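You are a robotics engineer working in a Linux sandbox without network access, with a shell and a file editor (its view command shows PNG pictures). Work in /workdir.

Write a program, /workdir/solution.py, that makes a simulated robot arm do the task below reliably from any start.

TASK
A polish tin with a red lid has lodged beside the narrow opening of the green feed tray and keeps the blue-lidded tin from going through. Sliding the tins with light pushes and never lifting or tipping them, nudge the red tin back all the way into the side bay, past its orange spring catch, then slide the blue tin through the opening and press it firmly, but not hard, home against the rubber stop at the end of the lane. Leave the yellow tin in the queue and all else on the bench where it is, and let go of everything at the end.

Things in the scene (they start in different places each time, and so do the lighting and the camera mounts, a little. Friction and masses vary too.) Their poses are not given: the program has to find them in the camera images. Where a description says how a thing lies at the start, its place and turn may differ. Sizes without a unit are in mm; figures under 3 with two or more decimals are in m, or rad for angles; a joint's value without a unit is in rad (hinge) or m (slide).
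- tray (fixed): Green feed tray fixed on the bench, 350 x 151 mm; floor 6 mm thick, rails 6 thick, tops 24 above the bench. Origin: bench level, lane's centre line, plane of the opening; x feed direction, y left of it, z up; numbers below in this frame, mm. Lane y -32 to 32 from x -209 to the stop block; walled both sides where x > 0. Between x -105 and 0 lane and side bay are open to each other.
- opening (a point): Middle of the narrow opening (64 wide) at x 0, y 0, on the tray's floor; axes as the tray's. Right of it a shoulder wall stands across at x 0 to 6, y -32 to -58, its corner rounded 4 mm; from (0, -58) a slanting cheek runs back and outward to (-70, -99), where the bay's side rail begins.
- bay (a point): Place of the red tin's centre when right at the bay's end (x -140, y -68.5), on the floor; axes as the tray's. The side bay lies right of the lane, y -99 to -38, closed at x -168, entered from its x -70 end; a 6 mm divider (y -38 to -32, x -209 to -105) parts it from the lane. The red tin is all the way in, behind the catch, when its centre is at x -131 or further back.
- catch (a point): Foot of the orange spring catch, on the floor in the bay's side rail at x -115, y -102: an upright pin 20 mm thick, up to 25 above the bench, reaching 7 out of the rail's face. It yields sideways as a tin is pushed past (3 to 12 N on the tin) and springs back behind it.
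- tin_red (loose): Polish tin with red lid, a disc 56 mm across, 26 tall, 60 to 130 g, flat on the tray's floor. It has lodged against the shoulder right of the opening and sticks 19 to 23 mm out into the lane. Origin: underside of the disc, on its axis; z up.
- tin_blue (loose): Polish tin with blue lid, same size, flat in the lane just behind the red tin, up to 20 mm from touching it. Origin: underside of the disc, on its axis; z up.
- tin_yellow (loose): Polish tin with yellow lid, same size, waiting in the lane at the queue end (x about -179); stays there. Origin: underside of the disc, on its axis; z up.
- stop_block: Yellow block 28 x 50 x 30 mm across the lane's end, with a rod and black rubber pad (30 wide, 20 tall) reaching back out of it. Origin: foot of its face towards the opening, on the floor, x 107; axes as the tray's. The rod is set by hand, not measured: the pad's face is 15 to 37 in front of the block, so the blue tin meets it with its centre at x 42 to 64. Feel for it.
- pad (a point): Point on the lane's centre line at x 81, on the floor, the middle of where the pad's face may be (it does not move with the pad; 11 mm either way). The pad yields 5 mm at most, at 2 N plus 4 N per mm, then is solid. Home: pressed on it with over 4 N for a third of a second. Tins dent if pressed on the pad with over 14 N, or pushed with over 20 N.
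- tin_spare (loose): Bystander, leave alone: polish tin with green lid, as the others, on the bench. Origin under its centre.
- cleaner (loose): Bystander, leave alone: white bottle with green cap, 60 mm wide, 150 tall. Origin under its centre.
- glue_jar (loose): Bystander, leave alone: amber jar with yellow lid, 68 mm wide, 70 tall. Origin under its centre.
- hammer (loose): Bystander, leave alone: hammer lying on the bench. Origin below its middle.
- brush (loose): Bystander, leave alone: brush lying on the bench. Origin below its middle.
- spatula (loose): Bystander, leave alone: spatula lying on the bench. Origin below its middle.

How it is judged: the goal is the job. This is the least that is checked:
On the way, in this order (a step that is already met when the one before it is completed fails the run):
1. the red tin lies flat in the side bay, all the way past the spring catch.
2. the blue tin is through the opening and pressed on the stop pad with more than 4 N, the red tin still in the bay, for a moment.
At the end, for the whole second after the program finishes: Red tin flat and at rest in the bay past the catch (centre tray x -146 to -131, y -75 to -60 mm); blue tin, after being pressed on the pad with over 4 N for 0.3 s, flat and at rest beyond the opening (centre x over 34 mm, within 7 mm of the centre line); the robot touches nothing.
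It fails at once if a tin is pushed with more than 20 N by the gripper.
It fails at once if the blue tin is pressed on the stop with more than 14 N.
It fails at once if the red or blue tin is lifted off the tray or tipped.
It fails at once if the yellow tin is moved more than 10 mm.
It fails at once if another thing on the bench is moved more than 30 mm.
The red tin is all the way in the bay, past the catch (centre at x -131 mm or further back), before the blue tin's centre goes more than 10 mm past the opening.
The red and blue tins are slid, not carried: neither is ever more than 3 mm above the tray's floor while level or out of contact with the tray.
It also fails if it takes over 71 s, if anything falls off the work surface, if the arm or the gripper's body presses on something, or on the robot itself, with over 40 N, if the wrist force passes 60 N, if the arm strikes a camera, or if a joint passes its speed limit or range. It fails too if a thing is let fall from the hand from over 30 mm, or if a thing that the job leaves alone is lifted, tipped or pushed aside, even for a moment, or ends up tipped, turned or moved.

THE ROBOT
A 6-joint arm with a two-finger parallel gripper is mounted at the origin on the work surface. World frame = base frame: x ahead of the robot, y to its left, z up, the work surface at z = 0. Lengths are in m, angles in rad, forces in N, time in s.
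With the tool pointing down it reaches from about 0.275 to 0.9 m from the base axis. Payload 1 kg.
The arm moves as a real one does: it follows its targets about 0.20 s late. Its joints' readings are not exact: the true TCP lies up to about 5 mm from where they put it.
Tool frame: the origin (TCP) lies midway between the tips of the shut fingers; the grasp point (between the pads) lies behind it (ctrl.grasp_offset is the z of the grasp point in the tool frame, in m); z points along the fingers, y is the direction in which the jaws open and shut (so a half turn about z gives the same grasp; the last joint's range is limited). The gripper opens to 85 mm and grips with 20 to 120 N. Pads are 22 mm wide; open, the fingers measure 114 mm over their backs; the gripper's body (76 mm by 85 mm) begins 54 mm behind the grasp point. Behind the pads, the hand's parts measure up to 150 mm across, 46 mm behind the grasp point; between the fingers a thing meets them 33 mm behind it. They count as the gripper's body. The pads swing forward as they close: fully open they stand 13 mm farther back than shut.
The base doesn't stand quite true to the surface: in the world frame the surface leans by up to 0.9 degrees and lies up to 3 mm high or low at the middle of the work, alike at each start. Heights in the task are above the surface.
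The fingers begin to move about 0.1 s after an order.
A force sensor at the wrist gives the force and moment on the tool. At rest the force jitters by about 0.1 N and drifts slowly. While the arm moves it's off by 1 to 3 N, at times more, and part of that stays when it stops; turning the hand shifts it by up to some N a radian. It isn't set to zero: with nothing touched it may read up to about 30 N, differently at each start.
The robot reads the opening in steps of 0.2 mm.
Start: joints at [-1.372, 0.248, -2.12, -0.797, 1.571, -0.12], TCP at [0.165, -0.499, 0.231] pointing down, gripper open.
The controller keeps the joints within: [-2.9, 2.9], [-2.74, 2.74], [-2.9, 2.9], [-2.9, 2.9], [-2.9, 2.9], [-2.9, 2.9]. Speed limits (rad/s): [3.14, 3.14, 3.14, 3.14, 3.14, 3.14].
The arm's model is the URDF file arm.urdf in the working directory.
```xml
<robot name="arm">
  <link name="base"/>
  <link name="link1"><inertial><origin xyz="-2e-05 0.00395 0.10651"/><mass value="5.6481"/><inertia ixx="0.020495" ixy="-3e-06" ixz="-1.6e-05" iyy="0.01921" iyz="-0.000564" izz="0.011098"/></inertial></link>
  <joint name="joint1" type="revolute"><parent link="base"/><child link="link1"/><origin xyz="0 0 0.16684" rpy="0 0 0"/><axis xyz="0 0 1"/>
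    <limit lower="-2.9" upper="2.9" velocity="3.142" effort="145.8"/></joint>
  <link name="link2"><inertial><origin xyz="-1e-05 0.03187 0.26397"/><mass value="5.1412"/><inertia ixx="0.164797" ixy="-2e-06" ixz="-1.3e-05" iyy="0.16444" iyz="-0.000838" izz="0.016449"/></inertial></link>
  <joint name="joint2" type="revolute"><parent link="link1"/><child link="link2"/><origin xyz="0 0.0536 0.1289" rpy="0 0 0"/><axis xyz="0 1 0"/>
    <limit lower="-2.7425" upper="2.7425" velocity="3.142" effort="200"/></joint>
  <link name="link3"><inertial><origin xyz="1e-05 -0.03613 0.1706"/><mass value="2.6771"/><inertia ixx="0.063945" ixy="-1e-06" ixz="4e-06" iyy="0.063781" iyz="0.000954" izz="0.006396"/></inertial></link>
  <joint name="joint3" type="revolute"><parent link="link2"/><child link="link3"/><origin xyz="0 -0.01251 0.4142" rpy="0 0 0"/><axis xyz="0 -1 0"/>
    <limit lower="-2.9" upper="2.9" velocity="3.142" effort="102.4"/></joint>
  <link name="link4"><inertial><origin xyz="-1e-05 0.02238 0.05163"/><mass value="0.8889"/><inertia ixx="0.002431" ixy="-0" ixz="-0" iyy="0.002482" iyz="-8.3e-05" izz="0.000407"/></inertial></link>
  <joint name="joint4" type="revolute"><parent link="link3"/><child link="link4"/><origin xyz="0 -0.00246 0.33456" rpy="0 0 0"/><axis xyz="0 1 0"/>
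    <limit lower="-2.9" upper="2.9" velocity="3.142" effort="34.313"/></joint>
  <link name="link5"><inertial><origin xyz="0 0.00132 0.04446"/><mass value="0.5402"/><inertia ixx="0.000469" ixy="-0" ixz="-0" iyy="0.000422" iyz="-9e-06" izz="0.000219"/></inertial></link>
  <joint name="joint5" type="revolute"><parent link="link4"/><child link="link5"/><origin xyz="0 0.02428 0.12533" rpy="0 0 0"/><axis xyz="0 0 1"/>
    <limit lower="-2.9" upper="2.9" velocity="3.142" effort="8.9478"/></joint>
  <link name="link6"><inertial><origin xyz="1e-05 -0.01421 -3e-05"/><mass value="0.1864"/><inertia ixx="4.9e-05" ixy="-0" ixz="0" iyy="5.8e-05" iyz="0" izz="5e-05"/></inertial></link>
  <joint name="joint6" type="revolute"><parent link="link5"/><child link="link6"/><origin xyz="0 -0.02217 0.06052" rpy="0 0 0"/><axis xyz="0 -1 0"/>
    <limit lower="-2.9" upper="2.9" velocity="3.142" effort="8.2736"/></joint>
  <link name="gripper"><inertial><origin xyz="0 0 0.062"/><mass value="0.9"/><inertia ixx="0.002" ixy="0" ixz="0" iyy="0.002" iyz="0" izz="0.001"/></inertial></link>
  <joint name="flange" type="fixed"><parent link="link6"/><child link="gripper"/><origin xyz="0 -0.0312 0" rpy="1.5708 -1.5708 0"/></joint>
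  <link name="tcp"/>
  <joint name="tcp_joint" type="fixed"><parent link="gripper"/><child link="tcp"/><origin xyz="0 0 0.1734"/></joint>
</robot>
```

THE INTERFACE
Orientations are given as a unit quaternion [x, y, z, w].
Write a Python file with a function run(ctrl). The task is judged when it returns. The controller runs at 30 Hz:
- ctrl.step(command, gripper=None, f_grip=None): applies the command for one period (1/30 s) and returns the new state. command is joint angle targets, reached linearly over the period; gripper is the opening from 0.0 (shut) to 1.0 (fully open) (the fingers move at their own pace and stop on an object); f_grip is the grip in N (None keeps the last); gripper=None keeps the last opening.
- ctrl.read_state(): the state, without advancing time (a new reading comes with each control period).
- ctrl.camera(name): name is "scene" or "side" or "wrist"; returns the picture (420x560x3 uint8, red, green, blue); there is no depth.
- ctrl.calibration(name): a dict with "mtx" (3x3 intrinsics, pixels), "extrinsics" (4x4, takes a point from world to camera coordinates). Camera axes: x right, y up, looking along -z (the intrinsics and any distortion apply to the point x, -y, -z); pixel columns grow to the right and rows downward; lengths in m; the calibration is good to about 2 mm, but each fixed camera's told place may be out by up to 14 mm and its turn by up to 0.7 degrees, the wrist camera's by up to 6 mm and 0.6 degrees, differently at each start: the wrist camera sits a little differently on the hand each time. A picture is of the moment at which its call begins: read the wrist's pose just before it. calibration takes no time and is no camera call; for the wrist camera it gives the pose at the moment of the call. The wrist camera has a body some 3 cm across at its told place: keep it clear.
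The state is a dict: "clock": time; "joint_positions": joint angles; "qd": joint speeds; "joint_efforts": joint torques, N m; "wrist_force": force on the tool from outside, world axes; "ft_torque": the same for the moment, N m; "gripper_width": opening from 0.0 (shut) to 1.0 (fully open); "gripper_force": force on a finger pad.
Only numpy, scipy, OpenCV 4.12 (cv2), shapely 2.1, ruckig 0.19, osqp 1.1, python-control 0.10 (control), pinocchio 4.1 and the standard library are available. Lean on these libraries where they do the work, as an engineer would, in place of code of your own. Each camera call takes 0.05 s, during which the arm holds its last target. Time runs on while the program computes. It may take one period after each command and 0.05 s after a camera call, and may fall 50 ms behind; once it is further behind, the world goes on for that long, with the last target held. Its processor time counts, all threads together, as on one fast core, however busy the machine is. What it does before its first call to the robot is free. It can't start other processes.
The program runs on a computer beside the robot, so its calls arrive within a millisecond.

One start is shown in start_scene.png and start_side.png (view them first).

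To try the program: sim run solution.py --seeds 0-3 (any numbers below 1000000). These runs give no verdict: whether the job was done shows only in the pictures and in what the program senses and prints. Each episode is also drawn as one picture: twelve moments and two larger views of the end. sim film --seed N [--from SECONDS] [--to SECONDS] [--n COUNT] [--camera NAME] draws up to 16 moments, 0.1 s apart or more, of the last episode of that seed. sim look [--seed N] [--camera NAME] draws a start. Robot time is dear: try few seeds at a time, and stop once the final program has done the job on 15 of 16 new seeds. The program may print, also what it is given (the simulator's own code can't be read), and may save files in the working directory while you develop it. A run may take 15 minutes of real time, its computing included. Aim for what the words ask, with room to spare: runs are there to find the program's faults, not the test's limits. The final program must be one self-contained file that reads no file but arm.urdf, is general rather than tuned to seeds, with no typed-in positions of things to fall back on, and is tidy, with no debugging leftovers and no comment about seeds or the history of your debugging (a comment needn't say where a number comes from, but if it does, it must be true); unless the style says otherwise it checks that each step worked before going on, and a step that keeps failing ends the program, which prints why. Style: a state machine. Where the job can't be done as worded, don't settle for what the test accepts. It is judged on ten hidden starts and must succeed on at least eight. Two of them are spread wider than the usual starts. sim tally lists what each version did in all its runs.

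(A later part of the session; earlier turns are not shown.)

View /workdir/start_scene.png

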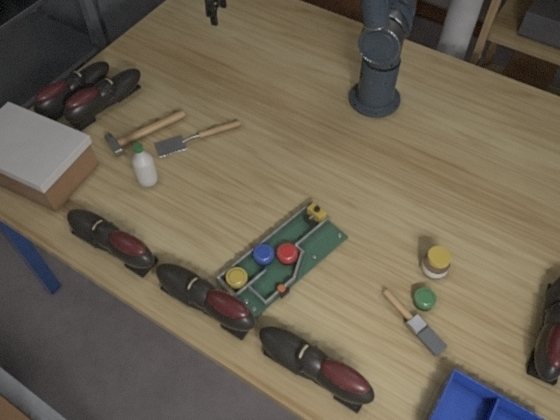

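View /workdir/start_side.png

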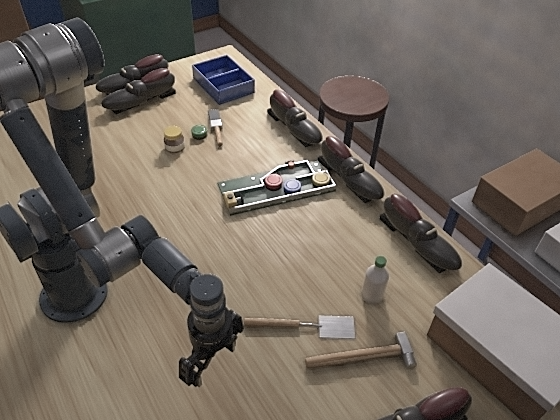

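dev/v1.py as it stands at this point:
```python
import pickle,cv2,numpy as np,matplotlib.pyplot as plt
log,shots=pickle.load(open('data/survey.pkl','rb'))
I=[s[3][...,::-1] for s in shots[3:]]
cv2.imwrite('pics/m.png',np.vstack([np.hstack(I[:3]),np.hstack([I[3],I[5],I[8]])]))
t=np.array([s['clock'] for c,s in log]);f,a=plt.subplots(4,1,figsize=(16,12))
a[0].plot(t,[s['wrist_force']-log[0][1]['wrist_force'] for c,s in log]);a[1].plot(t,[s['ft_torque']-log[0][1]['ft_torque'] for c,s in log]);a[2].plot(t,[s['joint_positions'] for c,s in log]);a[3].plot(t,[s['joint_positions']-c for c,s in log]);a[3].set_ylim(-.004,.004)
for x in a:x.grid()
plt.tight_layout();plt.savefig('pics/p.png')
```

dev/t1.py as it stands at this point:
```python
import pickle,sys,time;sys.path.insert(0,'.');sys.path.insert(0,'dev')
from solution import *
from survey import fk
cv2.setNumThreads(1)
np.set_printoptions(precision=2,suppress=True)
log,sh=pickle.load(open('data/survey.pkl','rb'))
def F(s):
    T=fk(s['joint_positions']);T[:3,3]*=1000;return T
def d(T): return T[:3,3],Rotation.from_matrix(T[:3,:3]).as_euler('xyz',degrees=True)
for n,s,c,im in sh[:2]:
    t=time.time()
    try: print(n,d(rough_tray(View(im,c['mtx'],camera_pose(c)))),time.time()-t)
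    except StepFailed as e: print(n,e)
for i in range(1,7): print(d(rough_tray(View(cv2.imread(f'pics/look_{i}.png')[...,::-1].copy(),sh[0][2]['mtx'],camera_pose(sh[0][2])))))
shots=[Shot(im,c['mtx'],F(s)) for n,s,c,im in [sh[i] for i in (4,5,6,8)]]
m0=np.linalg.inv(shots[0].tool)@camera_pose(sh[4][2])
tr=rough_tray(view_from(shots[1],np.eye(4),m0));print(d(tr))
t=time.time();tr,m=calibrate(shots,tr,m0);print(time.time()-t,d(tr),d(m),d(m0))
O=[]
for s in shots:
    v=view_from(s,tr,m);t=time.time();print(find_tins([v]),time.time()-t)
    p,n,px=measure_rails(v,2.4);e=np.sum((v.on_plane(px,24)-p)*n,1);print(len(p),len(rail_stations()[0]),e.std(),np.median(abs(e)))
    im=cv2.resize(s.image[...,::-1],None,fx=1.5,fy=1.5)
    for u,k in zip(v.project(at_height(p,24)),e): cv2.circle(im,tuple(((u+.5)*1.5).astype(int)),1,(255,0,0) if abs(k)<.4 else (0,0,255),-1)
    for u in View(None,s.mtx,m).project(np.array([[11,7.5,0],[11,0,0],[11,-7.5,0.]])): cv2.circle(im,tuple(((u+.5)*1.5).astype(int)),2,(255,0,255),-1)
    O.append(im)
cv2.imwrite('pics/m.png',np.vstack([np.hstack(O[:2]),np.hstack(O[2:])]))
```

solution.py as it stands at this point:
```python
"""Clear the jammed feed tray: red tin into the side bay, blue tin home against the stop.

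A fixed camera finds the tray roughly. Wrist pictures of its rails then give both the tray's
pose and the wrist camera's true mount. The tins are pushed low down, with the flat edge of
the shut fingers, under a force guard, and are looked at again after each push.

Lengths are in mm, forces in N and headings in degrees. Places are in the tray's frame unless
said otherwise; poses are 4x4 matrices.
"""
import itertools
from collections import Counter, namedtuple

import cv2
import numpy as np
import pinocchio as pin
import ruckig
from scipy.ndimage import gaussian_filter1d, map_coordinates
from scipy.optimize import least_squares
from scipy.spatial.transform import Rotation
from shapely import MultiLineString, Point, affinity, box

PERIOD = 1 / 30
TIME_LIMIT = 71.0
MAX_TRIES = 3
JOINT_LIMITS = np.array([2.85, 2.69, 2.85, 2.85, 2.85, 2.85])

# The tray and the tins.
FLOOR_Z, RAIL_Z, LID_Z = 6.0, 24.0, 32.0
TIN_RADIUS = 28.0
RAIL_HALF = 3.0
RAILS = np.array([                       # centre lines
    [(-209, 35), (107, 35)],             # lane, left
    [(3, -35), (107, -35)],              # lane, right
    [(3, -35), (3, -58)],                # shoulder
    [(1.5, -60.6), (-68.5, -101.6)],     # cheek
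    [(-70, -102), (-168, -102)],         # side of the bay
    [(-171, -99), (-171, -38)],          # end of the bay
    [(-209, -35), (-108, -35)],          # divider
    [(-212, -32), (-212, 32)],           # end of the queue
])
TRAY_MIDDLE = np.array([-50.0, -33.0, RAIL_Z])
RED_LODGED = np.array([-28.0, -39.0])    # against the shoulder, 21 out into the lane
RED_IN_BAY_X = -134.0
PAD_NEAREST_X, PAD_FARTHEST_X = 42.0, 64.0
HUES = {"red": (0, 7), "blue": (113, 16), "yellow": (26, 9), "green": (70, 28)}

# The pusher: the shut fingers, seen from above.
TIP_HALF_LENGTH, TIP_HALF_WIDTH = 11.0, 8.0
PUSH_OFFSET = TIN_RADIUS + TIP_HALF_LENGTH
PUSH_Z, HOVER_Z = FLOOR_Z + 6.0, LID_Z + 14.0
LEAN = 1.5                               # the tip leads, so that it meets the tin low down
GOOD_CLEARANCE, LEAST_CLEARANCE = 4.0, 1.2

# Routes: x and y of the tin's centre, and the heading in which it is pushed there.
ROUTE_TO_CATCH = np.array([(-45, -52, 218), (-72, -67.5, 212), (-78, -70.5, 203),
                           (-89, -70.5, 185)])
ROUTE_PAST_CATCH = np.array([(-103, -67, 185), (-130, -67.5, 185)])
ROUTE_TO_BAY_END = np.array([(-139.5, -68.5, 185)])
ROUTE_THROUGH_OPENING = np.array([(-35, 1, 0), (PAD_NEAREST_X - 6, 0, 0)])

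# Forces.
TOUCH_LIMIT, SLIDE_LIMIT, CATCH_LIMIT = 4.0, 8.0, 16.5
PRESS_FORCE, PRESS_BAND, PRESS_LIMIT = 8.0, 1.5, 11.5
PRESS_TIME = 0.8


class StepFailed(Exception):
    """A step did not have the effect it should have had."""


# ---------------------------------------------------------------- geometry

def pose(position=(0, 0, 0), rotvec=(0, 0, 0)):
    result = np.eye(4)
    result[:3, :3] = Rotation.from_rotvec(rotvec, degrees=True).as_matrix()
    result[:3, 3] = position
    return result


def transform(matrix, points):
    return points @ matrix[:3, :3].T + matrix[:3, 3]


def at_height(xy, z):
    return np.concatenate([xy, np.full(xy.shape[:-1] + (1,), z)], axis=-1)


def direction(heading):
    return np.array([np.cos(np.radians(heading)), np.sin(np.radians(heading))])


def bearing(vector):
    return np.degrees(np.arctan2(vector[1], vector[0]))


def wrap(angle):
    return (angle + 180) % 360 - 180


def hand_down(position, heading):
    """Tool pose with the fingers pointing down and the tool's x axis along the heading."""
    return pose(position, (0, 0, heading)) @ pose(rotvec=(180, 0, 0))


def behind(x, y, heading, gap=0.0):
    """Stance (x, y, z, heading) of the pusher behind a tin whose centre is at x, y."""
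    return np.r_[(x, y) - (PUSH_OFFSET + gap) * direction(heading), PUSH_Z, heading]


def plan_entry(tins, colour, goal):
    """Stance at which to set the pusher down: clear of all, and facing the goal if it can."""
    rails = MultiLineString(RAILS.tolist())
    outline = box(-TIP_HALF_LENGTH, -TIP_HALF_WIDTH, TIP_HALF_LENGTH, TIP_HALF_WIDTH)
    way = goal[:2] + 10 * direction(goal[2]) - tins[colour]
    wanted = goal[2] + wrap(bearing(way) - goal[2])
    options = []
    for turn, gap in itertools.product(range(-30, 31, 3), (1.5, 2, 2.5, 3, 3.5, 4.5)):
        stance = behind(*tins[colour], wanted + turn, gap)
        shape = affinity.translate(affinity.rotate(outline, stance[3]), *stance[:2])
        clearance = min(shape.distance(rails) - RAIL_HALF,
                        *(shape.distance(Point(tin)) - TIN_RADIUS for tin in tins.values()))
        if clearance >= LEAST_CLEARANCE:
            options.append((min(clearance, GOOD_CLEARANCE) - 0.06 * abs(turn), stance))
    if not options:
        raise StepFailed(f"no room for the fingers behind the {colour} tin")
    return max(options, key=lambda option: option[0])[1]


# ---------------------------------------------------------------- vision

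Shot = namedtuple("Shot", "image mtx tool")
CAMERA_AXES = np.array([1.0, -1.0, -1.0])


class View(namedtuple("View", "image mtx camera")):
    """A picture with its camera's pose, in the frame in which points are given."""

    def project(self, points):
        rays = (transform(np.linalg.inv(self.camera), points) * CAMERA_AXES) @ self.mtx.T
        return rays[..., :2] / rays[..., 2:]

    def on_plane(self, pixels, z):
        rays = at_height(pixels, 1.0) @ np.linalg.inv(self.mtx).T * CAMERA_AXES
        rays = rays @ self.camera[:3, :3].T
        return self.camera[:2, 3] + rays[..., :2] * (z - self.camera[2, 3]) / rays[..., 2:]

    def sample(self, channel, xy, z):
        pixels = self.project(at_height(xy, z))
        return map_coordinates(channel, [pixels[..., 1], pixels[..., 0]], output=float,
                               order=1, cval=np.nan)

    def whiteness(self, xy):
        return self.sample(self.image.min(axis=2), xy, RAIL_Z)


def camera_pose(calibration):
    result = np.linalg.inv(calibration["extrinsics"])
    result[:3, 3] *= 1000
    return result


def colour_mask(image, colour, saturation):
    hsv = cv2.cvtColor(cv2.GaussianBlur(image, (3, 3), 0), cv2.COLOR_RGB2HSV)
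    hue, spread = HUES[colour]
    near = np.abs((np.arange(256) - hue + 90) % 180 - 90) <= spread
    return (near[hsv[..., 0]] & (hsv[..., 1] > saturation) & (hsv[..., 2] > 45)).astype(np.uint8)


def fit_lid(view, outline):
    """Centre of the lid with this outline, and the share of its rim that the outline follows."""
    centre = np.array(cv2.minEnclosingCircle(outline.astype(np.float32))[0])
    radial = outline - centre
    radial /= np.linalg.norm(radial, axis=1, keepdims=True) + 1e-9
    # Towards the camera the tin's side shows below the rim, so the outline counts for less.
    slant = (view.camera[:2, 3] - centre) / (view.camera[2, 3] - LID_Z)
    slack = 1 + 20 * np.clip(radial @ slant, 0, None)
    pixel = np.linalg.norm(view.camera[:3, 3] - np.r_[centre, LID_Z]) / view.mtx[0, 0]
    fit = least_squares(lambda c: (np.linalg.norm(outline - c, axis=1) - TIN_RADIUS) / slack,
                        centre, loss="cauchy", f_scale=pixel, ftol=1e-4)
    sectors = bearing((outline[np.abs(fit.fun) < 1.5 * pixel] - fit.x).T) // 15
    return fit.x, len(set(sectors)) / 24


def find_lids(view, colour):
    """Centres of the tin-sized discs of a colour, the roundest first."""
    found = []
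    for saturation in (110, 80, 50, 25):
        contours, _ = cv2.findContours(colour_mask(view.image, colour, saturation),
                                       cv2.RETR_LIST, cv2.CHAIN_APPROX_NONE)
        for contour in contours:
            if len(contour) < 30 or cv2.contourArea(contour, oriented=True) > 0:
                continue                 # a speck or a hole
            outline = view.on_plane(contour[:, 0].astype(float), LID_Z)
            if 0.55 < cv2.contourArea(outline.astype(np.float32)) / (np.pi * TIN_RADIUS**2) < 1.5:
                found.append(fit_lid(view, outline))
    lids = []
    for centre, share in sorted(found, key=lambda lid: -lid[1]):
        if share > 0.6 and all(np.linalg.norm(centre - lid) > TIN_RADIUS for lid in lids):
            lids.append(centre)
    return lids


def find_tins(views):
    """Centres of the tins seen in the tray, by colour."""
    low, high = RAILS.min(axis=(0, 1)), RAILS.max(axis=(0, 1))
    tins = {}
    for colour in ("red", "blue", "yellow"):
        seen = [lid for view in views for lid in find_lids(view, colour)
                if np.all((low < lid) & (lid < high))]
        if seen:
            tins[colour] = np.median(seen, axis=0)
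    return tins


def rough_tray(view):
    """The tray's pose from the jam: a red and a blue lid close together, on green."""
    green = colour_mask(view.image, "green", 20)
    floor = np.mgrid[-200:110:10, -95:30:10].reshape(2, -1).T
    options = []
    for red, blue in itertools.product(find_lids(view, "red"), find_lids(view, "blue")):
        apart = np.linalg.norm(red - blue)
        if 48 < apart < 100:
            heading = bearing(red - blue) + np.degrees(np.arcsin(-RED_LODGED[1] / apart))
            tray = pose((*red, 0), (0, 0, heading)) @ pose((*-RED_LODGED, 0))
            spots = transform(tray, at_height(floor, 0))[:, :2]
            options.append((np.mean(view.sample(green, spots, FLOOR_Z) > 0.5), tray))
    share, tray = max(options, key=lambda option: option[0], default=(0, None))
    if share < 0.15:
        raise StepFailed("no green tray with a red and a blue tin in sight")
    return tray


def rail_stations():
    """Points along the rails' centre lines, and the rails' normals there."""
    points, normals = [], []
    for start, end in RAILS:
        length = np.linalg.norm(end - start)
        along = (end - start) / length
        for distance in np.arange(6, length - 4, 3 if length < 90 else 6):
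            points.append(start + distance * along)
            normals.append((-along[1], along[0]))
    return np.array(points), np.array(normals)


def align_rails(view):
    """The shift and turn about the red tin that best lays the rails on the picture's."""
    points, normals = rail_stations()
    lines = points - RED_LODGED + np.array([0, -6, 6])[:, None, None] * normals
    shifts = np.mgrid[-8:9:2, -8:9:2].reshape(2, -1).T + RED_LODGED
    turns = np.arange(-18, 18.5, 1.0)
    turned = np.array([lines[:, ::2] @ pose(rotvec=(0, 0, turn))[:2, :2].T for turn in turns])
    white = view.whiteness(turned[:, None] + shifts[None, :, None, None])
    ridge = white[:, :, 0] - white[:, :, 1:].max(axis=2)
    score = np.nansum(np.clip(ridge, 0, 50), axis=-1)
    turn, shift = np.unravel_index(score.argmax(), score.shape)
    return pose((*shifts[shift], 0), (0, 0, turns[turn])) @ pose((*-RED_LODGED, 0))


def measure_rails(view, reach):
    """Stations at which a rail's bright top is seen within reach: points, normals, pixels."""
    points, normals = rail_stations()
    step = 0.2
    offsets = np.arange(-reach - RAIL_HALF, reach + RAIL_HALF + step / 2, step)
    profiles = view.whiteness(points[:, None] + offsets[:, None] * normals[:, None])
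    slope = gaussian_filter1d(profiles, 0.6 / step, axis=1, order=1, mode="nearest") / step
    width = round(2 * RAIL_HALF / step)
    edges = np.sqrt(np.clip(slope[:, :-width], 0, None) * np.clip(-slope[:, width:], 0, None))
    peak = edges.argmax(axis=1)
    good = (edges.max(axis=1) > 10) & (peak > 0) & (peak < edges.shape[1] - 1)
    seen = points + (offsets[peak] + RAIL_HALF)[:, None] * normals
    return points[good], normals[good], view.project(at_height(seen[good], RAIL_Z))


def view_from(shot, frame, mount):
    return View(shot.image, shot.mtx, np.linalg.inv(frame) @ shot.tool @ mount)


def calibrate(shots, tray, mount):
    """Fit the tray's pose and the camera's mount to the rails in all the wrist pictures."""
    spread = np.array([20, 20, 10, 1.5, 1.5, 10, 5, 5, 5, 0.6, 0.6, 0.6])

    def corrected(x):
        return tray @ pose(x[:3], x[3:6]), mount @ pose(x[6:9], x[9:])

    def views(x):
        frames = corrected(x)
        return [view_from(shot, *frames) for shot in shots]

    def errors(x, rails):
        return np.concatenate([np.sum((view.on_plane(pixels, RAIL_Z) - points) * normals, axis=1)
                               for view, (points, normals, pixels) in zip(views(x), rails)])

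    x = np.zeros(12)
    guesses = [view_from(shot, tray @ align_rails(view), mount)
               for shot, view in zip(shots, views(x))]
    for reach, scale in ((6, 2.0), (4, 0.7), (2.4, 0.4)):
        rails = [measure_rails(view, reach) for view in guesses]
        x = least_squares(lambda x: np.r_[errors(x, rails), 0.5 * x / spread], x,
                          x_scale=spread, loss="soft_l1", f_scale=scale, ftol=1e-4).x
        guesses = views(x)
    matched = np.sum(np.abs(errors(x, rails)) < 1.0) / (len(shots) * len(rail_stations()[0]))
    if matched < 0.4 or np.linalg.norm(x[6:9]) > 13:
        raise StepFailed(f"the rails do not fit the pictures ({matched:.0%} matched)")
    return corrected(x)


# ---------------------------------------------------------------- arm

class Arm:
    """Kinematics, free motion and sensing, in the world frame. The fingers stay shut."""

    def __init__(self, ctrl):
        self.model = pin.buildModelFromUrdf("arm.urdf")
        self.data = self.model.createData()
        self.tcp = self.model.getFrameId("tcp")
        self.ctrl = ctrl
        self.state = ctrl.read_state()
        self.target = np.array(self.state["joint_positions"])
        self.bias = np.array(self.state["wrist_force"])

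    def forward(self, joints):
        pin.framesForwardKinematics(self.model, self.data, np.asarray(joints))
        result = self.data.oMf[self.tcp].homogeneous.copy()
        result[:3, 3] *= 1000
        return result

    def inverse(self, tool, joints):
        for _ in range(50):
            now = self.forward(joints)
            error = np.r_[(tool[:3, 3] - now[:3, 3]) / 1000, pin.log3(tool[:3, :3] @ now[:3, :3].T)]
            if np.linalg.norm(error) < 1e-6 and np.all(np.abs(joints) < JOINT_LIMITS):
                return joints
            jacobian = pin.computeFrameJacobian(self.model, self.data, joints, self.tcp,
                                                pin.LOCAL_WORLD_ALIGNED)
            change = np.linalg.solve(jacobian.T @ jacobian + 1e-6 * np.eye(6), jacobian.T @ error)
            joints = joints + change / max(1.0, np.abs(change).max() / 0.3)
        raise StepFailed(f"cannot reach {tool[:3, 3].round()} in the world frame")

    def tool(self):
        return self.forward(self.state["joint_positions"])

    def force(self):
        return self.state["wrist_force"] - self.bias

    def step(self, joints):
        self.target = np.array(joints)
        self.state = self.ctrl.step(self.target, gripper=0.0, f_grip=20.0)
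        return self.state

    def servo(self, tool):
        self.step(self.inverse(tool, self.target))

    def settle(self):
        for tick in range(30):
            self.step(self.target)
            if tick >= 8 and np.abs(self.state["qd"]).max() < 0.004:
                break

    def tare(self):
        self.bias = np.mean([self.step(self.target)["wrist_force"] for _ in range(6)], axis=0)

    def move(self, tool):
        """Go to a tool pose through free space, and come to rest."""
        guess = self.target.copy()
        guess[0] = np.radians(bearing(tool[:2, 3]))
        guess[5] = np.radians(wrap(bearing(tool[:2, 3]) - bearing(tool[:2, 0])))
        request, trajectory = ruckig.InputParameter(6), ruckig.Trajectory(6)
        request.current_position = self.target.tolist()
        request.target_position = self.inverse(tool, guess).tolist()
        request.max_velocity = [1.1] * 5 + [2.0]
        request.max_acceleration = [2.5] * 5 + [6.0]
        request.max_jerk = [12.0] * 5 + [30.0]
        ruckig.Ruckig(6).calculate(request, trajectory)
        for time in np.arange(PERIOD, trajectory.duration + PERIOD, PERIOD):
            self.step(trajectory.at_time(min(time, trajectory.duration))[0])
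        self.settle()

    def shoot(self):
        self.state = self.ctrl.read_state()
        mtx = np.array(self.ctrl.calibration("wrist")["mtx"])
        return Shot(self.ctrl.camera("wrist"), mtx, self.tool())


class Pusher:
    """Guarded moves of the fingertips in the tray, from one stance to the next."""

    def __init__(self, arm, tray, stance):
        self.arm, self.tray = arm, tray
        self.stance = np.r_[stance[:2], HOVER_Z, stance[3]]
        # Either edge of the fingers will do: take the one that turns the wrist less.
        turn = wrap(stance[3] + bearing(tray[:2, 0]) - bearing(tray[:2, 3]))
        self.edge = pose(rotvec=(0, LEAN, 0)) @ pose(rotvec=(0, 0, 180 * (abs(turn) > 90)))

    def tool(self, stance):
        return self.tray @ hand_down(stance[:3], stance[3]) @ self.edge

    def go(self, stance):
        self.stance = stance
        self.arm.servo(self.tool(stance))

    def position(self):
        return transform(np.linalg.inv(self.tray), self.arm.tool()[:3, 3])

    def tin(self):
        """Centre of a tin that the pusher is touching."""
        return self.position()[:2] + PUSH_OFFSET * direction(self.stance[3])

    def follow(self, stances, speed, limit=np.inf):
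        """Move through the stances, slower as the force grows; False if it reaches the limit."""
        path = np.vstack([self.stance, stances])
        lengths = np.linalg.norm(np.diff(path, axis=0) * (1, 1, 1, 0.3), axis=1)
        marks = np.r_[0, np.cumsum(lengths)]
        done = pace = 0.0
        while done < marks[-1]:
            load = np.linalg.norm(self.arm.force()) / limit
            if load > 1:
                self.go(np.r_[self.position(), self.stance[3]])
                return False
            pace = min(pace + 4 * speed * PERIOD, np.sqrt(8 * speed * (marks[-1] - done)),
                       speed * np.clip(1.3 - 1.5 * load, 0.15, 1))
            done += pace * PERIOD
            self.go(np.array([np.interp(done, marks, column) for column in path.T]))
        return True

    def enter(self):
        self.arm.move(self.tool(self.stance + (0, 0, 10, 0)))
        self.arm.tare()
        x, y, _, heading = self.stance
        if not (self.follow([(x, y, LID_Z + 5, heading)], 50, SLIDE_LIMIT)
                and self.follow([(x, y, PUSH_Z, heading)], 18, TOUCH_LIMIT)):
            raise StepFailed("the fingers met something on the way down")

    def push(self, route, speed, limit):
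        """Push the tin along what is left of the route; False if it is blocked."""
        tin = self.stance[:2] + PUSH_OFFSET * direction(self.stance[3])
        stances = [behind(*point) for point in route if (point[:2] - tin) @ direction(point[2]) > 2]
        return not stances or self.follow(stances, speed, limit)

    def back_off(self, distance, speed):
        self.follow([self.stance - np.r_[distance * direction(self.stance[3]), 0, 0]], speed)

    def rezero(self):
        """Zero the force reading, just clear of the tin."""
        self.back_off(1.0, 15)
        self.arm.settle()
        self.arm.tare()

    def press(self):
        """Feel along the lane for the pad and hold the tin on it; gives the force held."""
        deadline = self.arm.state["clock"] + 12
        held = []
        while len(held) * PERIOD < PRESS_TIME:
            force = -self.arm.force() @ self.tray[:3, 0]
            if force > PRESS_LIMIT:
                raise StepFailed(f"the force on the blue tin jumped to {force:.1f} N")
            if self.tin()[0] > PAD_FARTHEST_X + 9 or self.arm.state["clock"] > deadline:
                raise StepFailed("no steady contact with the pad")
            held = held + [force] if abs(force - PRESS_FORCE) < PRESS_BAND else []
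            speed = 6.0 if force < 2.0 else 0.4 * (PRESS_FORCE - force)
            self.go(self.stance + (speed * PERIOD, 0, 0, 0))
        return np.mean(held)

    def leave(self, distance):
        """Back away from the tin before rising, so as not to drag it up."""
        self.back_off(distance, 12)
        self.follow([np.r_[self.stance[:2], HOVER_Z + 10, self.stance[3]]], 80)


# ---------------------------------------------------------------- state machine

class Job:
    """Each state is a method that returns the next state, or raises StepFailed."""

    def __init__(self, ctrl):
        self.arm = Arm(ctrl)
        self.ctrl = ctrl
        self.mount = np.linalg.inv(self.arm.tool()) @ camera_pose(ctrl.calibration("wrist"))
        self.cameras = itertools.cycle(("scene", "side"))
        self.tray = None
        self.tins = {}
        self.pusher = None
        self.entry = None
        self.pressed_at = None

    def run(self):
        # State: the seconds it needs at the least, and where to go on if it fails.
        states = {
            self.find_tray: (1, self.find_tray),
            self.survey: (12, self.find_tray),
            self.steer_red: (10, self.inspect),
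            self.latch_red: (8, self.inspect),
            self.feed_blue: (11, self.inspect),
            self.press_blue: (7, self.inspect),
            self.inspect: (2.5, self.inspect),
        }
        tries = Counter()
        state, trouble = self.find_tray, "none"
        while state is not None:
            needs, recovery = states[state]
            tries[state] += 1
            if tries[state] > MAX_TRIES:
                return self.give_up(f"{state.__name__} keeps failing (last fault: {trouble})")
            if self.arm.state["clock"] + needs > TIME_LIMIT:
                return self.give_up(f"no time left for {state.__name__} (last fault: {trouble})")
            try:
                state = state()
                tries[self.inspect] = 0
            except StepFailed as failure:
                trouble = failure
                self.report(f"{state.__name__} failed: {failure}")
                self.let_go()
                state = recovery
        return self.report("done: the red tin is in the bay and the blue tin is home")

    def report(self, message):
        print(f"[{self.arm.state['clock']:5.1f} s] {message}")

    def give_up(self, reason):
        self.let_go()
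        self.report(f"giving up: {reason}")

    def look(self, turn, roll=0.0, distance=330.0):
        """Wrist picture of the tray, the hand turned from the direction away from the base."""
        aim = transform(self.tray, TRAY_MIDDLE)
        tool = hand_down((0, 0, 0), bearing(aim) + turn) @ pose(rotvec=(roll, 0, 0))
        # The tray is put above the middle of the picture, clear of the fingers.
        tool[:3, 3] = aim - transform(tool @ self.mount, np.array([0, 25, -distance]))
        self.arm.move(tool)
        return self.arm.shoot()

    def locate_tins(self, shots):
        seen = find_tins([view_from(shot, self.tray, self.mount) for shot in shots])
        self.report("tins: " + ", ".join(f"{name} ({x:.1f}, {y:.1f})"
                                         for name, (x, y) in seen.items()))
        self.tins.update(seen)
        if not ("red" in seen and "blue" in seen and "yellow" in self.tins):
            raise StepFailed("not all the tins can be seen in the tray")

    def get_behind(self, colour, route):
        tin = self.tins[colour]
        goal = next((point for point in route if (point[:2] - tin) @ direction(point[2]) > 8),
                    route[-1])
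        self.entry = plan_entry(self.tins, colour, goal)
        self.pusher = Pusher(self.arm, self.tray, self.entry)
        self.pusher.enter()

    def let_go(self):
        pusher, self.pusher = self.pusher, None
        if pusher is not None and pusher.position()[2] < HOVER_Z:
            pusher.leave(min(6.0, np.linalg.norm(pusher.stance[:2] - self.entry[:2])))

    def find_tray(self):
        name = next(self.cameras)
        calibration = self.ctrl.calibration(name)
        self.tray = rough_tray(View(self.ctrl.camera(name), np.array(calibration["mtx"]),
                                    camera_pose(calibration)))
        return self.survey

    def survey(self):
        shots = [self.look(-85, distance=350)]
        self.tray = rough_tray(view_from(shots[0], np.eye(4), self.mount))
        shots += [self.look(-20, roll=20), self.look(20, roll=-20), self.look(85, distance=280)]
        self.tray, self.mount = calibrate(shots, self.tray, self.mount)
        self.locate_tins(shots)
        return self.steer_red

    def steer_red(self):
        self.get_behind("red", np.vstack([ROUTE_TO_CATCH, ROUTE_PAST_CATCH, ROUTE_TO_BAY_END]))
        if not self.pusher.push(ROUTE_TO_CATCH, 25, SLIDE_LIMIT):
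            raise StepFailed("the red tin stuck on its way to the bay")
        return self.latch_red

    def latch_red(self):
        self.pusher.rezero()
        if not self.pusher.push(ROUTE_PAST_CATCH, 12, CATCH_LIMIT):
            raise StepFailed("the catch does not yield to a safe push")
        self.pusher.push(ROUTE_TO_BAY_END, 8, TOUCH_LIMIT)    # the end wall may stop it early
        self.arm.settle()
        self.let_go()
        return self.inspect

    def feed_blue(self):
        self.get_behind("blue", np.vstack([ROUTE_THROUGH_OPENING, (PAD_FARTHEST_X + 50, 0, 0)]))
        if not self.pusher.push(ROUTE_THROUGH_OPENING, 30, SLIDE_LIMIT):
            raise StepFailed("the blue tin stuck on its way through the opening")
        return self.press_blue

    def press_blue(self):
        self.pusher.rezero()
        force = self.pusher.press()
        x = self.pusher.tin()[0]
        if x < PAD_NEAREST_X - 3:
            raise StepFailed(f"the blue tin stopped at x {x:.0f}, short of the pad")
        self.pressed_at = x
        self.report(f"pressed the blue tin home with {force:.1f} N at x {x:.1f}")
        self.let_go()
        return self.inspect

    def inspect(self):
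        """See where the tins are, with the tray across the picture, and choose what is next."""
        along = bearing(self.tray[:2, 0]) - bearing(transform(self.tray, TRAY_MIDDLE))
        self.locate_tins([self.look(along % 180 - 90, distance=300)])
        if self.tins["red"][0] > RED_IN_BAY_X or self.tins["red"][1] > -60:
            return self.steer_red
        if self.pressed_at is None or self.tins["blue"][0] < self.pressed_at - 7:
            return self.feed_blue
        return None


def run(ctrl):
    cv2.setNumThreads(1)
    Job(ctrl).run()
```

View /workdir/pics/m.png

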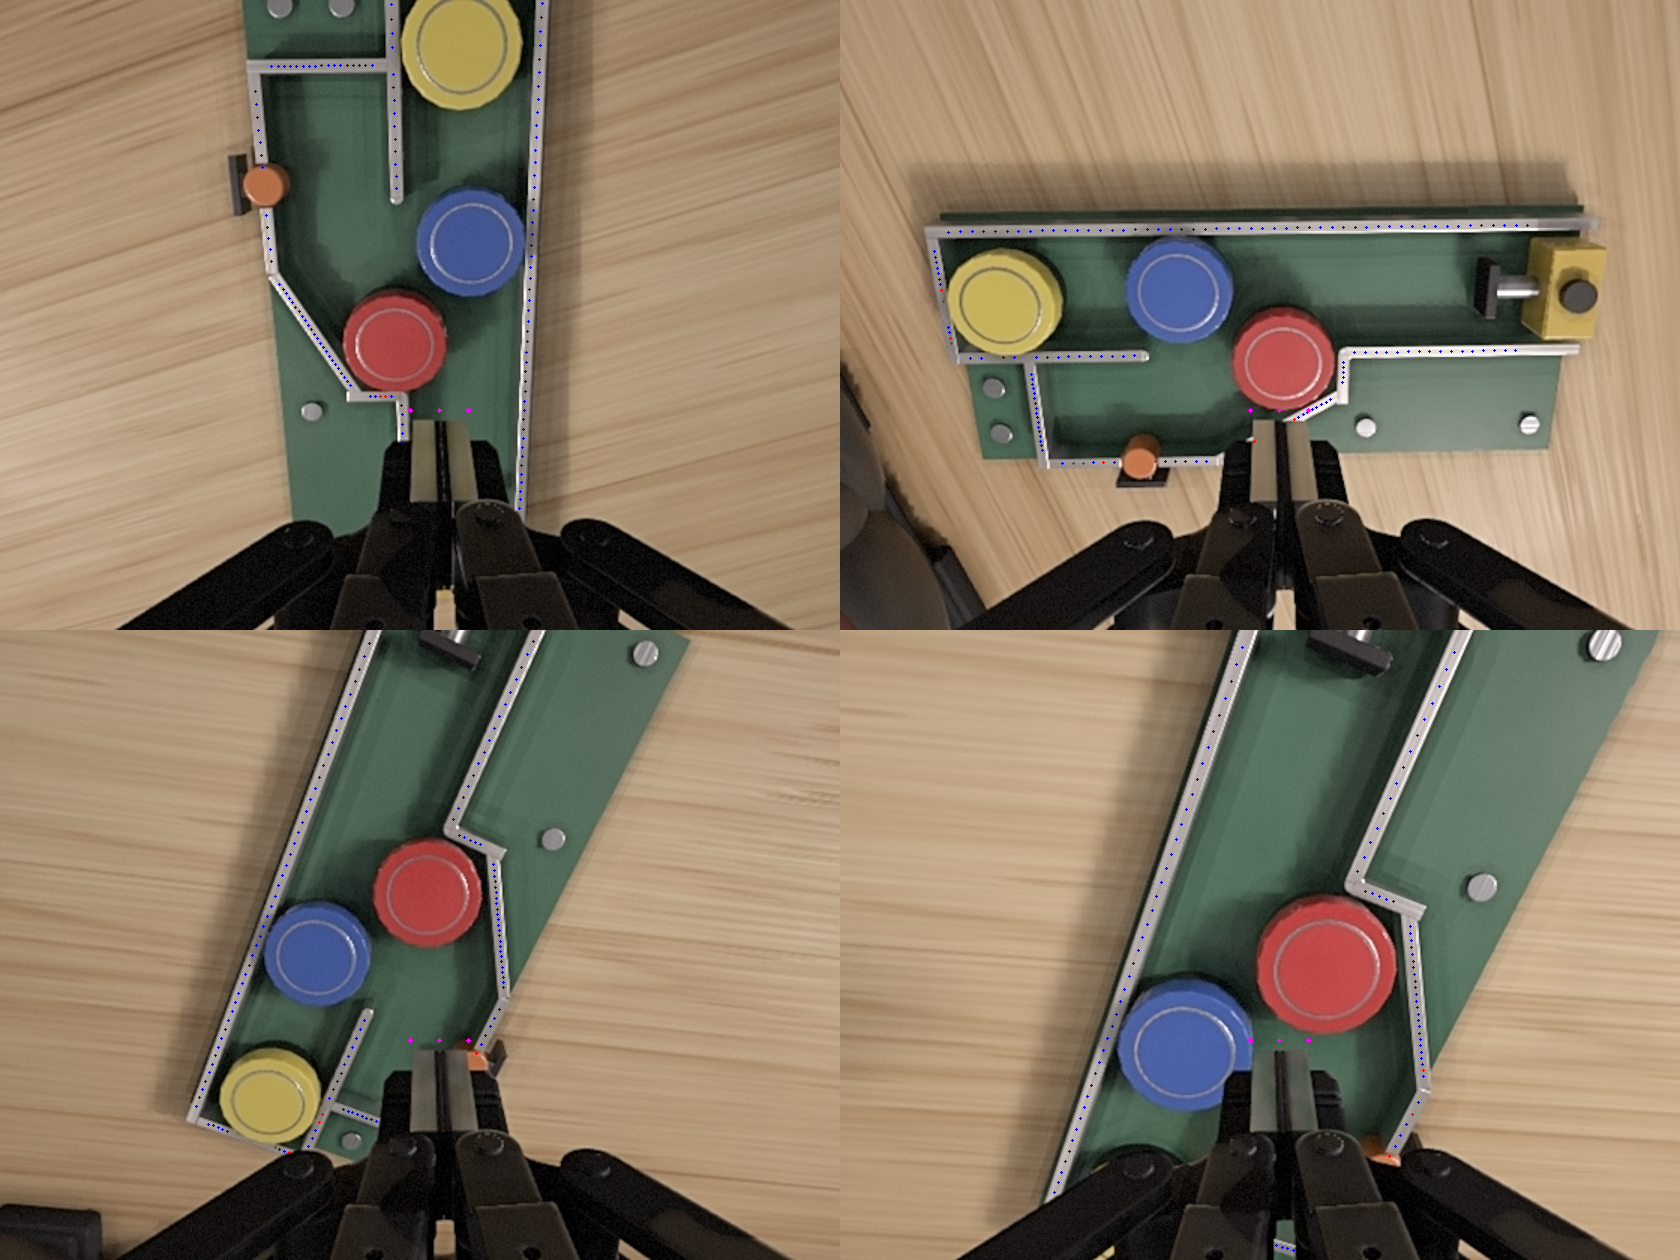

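```bash
cd /workdir; cat >> dev/t1.py <<'EOF'
for s in shots:
    v=view_from(s,tr,m)
    for k,c in find_tins([v]).items():
        G=c+np.mgrid[-3:3.1:.25,-3:3.1:.25].reshape(2,-1).T;U=direction(np.arange(0,360,10)).T;B=[]
        for r in np.arange(19,22,.2):
            w=v.sample(v.image.min(axis=2),G[None,:,None]+(r+np.array([0,-2,2]))[:,None,None,None]*U,32)
            sc=np.nanmean(np.clip(np.abs(w[0]-w[1:].mean(0)),0,40),1);B.append((sc.max().round(1),r.round(1),tuple(G[sc.argmax()].round(2).tolist()),np.median(sc).round(1)))
        print(k,*max(B))
EOF
python3 dev/t1.py | tail -11
```

```text
red 35.8 20.2 (-30.75, -37.5) 19.3
blue 39.9 20.0 (-85.71, 2.93) 24.2
yellow 24.0 20.4 (-178.46, -2.59) 14.1
red 39.9 20.4 (-30.93, -37.84) 25.3
blue 39.9 20.4 (-85.7, 2.89) 22.8
yellow 37.3 20.4 (-178.67, -3.15) 14.8
red 31.4 20.2 (-31.22, -37.64) 15.9
blue 39.3 20.2 (-85.78, 2.75) 19.6
yellow 27.3 20.4 (-178.58, -3.08) 11.6
red 36.1 20.4 (-30.97, -37.83) 18.8
blue 39.9 20.0 (-86.02, 2.9) 23.6
```

```bash
cd /workdir; python3 - <<'EOF'
s=open('solution.py').read()
s=s.replace('''TIN_RADIUS = 28.0
''','''TIN_RADIUS, RING_RADIUS = 28.0, 20.3
''')
s=s.replace('''def find_tins(views):''','''def centre_on_ring(view, centre):
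    """A lid's centre, sharpened on the thin ring embossed in it if that shows."""
    centres = centre + np.mgrid[-4:4.1:0.4, -4:4.1:0.4].reshape(2, -1).T
    radii = RING_RADIUS + np.array([0, -2, 2])[:, None, None, None]
    white = view.whiteness(centres[:, None] + radii * direction(np.arange(0, 360, 12)).T, LID_Z)
    ridge = np.nan_to_num(white[0] - white[1:].mean(axis=0))
    score = np.abs(np.clip(ridge, -60, 60).mean(axis=1))
    return centres[score.argmax()] if score.max() > 15 else centre


def find_tins(views):''')
s=s.replace("seen = [lid for view","seen = [centre_on_ring(view, lid) for view")
s=s.replace('''whiteness(self, xy):
        return self.sample(self.image.min(axis=2), xy, RAIL_Z)''','''whiteness(self, xy, z=RAIL_Z):
        return self.sample(np.minimum.reduce(cv2.split(self.image)), xy, z)''')
open('solution.py','w').write(s)
EOF
python3 dev/t1.py | grep "{"
cat > dev/tail.py <<'EOF'


def run(ctrl):
    import pickle
    cv2.setNumThreads(1)
    job = Job(ctrl); log = []; shots = []; m0 = job.mount.copy()
    st, sh = job.arm.step, job.arm.shoot
    def step(j):
        s = st(j); log.append((s, job.arm.bias.copy(), None if job.pusher is None else job.pusher.stance.copy(), job.arm.tool())); return s
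    def shoot():
        s = sh(); shots.append(tuple(s)); return s
    job.arm.step, job.arm.shoot = step, shoot
    try:
        job.run()
    finally:
        name = "data/log_%d_%d.pkl" % tuple(np.abs(job.tray[:2, 3] * 10))
        print(name, job.tray[:3, 3].round(1), Rotation.from_matrix(job.tray[:3, :3]).as_euler('xyz', degrees=True).round(2), (job.mount - m0)[:3, 3].round(1))
        pickle.dump((log, shots, job.tray, job.mount, m0), open(name, "wb"))
EOF
cat > dev/plot.py <<'EOF'
import pickle,sys;sys.path.insert(0,'.')
from solution import *
import matplotlib.pyplot as plt
fs=sys.argv[1:];f,A=plt.subplots(len(fs),1,figsize=(17,3.6*len(fs)),squeeze=False);rows=[]
for fn,a in zip(fs,A[:,0]):
    log,shots,tr,m,m0=pickle.load(open(fn,'rb'))
    t=np.array([l[0]['clock'] for l in log]);F=np.array([(l[0]['wrist_force']-l[1])@tr[:3,:3] for l in log]);P=np.array([transform(np.linalg.inv(tr),l[3][:3,3]) for l in log])
    F[P[:,2]>50]=np.nan;a.plot(t,F);a.plot(t,P[:,0]/10,'k--',t,np.minimum(P[:,2],100)/10,'m:');a.grid();a.set_title(fn);a.set_xlim(10,t[-1])
    print(fn,'peak',np.nanmax(F[:,0]).round(1),np.nanmin(F[:,0]).round(1),np.nanmax(np.linalg.norm(F,axis=1)).round(1))
    r=[]
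    for im,K,T in shots[:6]:
        im=im[...,::-1].copy()
        for u in View(None,K,m).project(np.array([[11,7.5,0],[11,0,0],[11,-7.5,0.]])): cv2.circle(im,tuple(u.round().astype(int)),1,(255,0,255),-1)
        r.append(im)
    r+=[r[0]*0]*(6-len(r));rows.append(r)
plt.tight_layout();plt.savefig('pics/p.png')
cv2.imwrite('pics/m.png',np.vstack([np.hstack(r[:3]),np.hstack(r[3:])]) if len(fs)==1 else np.vstack([np.hstack(r[3:]) for r in rows]))
EOF
cat solution.py dev/tail.py > dev/logged.py; sim run dev/logged.py --seeds 0; python3 dev/plot.py data/log*
```

View /workdir/pics/m.png

View /workdir/pics/p.png

```text
{'red': array([-30.75, -37.35]), 'blue': array([-85.61,   3.08]), 'yellow': array([-178.51,   -2.44])} 0.07351803779602051
{'red': array([-30.83, -37.84]), 'blue': array([-85.7 ,   2.64]), 'yellow': array([-179.07,   -3.05])} 0.06047630310058594
{'red': array([-31.12, -37.64]), 'blue': array([-85.73,   3.  ]), 'yellow': array([-179.18,   -3.03])} 0.06189608573913574
{'red': array([-30.87, -37.58]), 'blue': array([-85.67,   2.9 ])} 0.08678269386291504
seed 0: ran (44.45 s, 0.6 s of it while the program computed)
  peaks (forces smoothed over 0.04 s; joint_speed as a share of its limit): {'wrist_N': 7.31, 'joint_speed': 0.63}
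  printed:
    [  8.1 s] tins: red (-30.9, -37.6), blue (-85.7, 3.0), yellow (-178.8, -2.7)
    [ 25.6 s] tins: red (-139.7, -67.1), blue (-85.3, 3.0), yellow (-178.7, -2.8)
    [ 39.7 s] pressed the blue tin home with 6.7 N at x 51.4
    [ 43.0 s] tins: red (-139.7, -67.1), blue (49.5, 1.4), yellow (-178.7, -2.4)
    [ 43.0 s] done: the red tin is in the bay and the blue tin is home
    data/log_5819_499.pkl [581.9 -49.9  -0. ] [-1.0000e-02  4.4000e-01  1.6303e+02] [ 3.2 -3.4  3.5]
seed 0 drawn, picture: /workdir/pics/film_2_0.png
1 run
data/log_5819_499.pkl peak 2.1 -7.0 7.2
```

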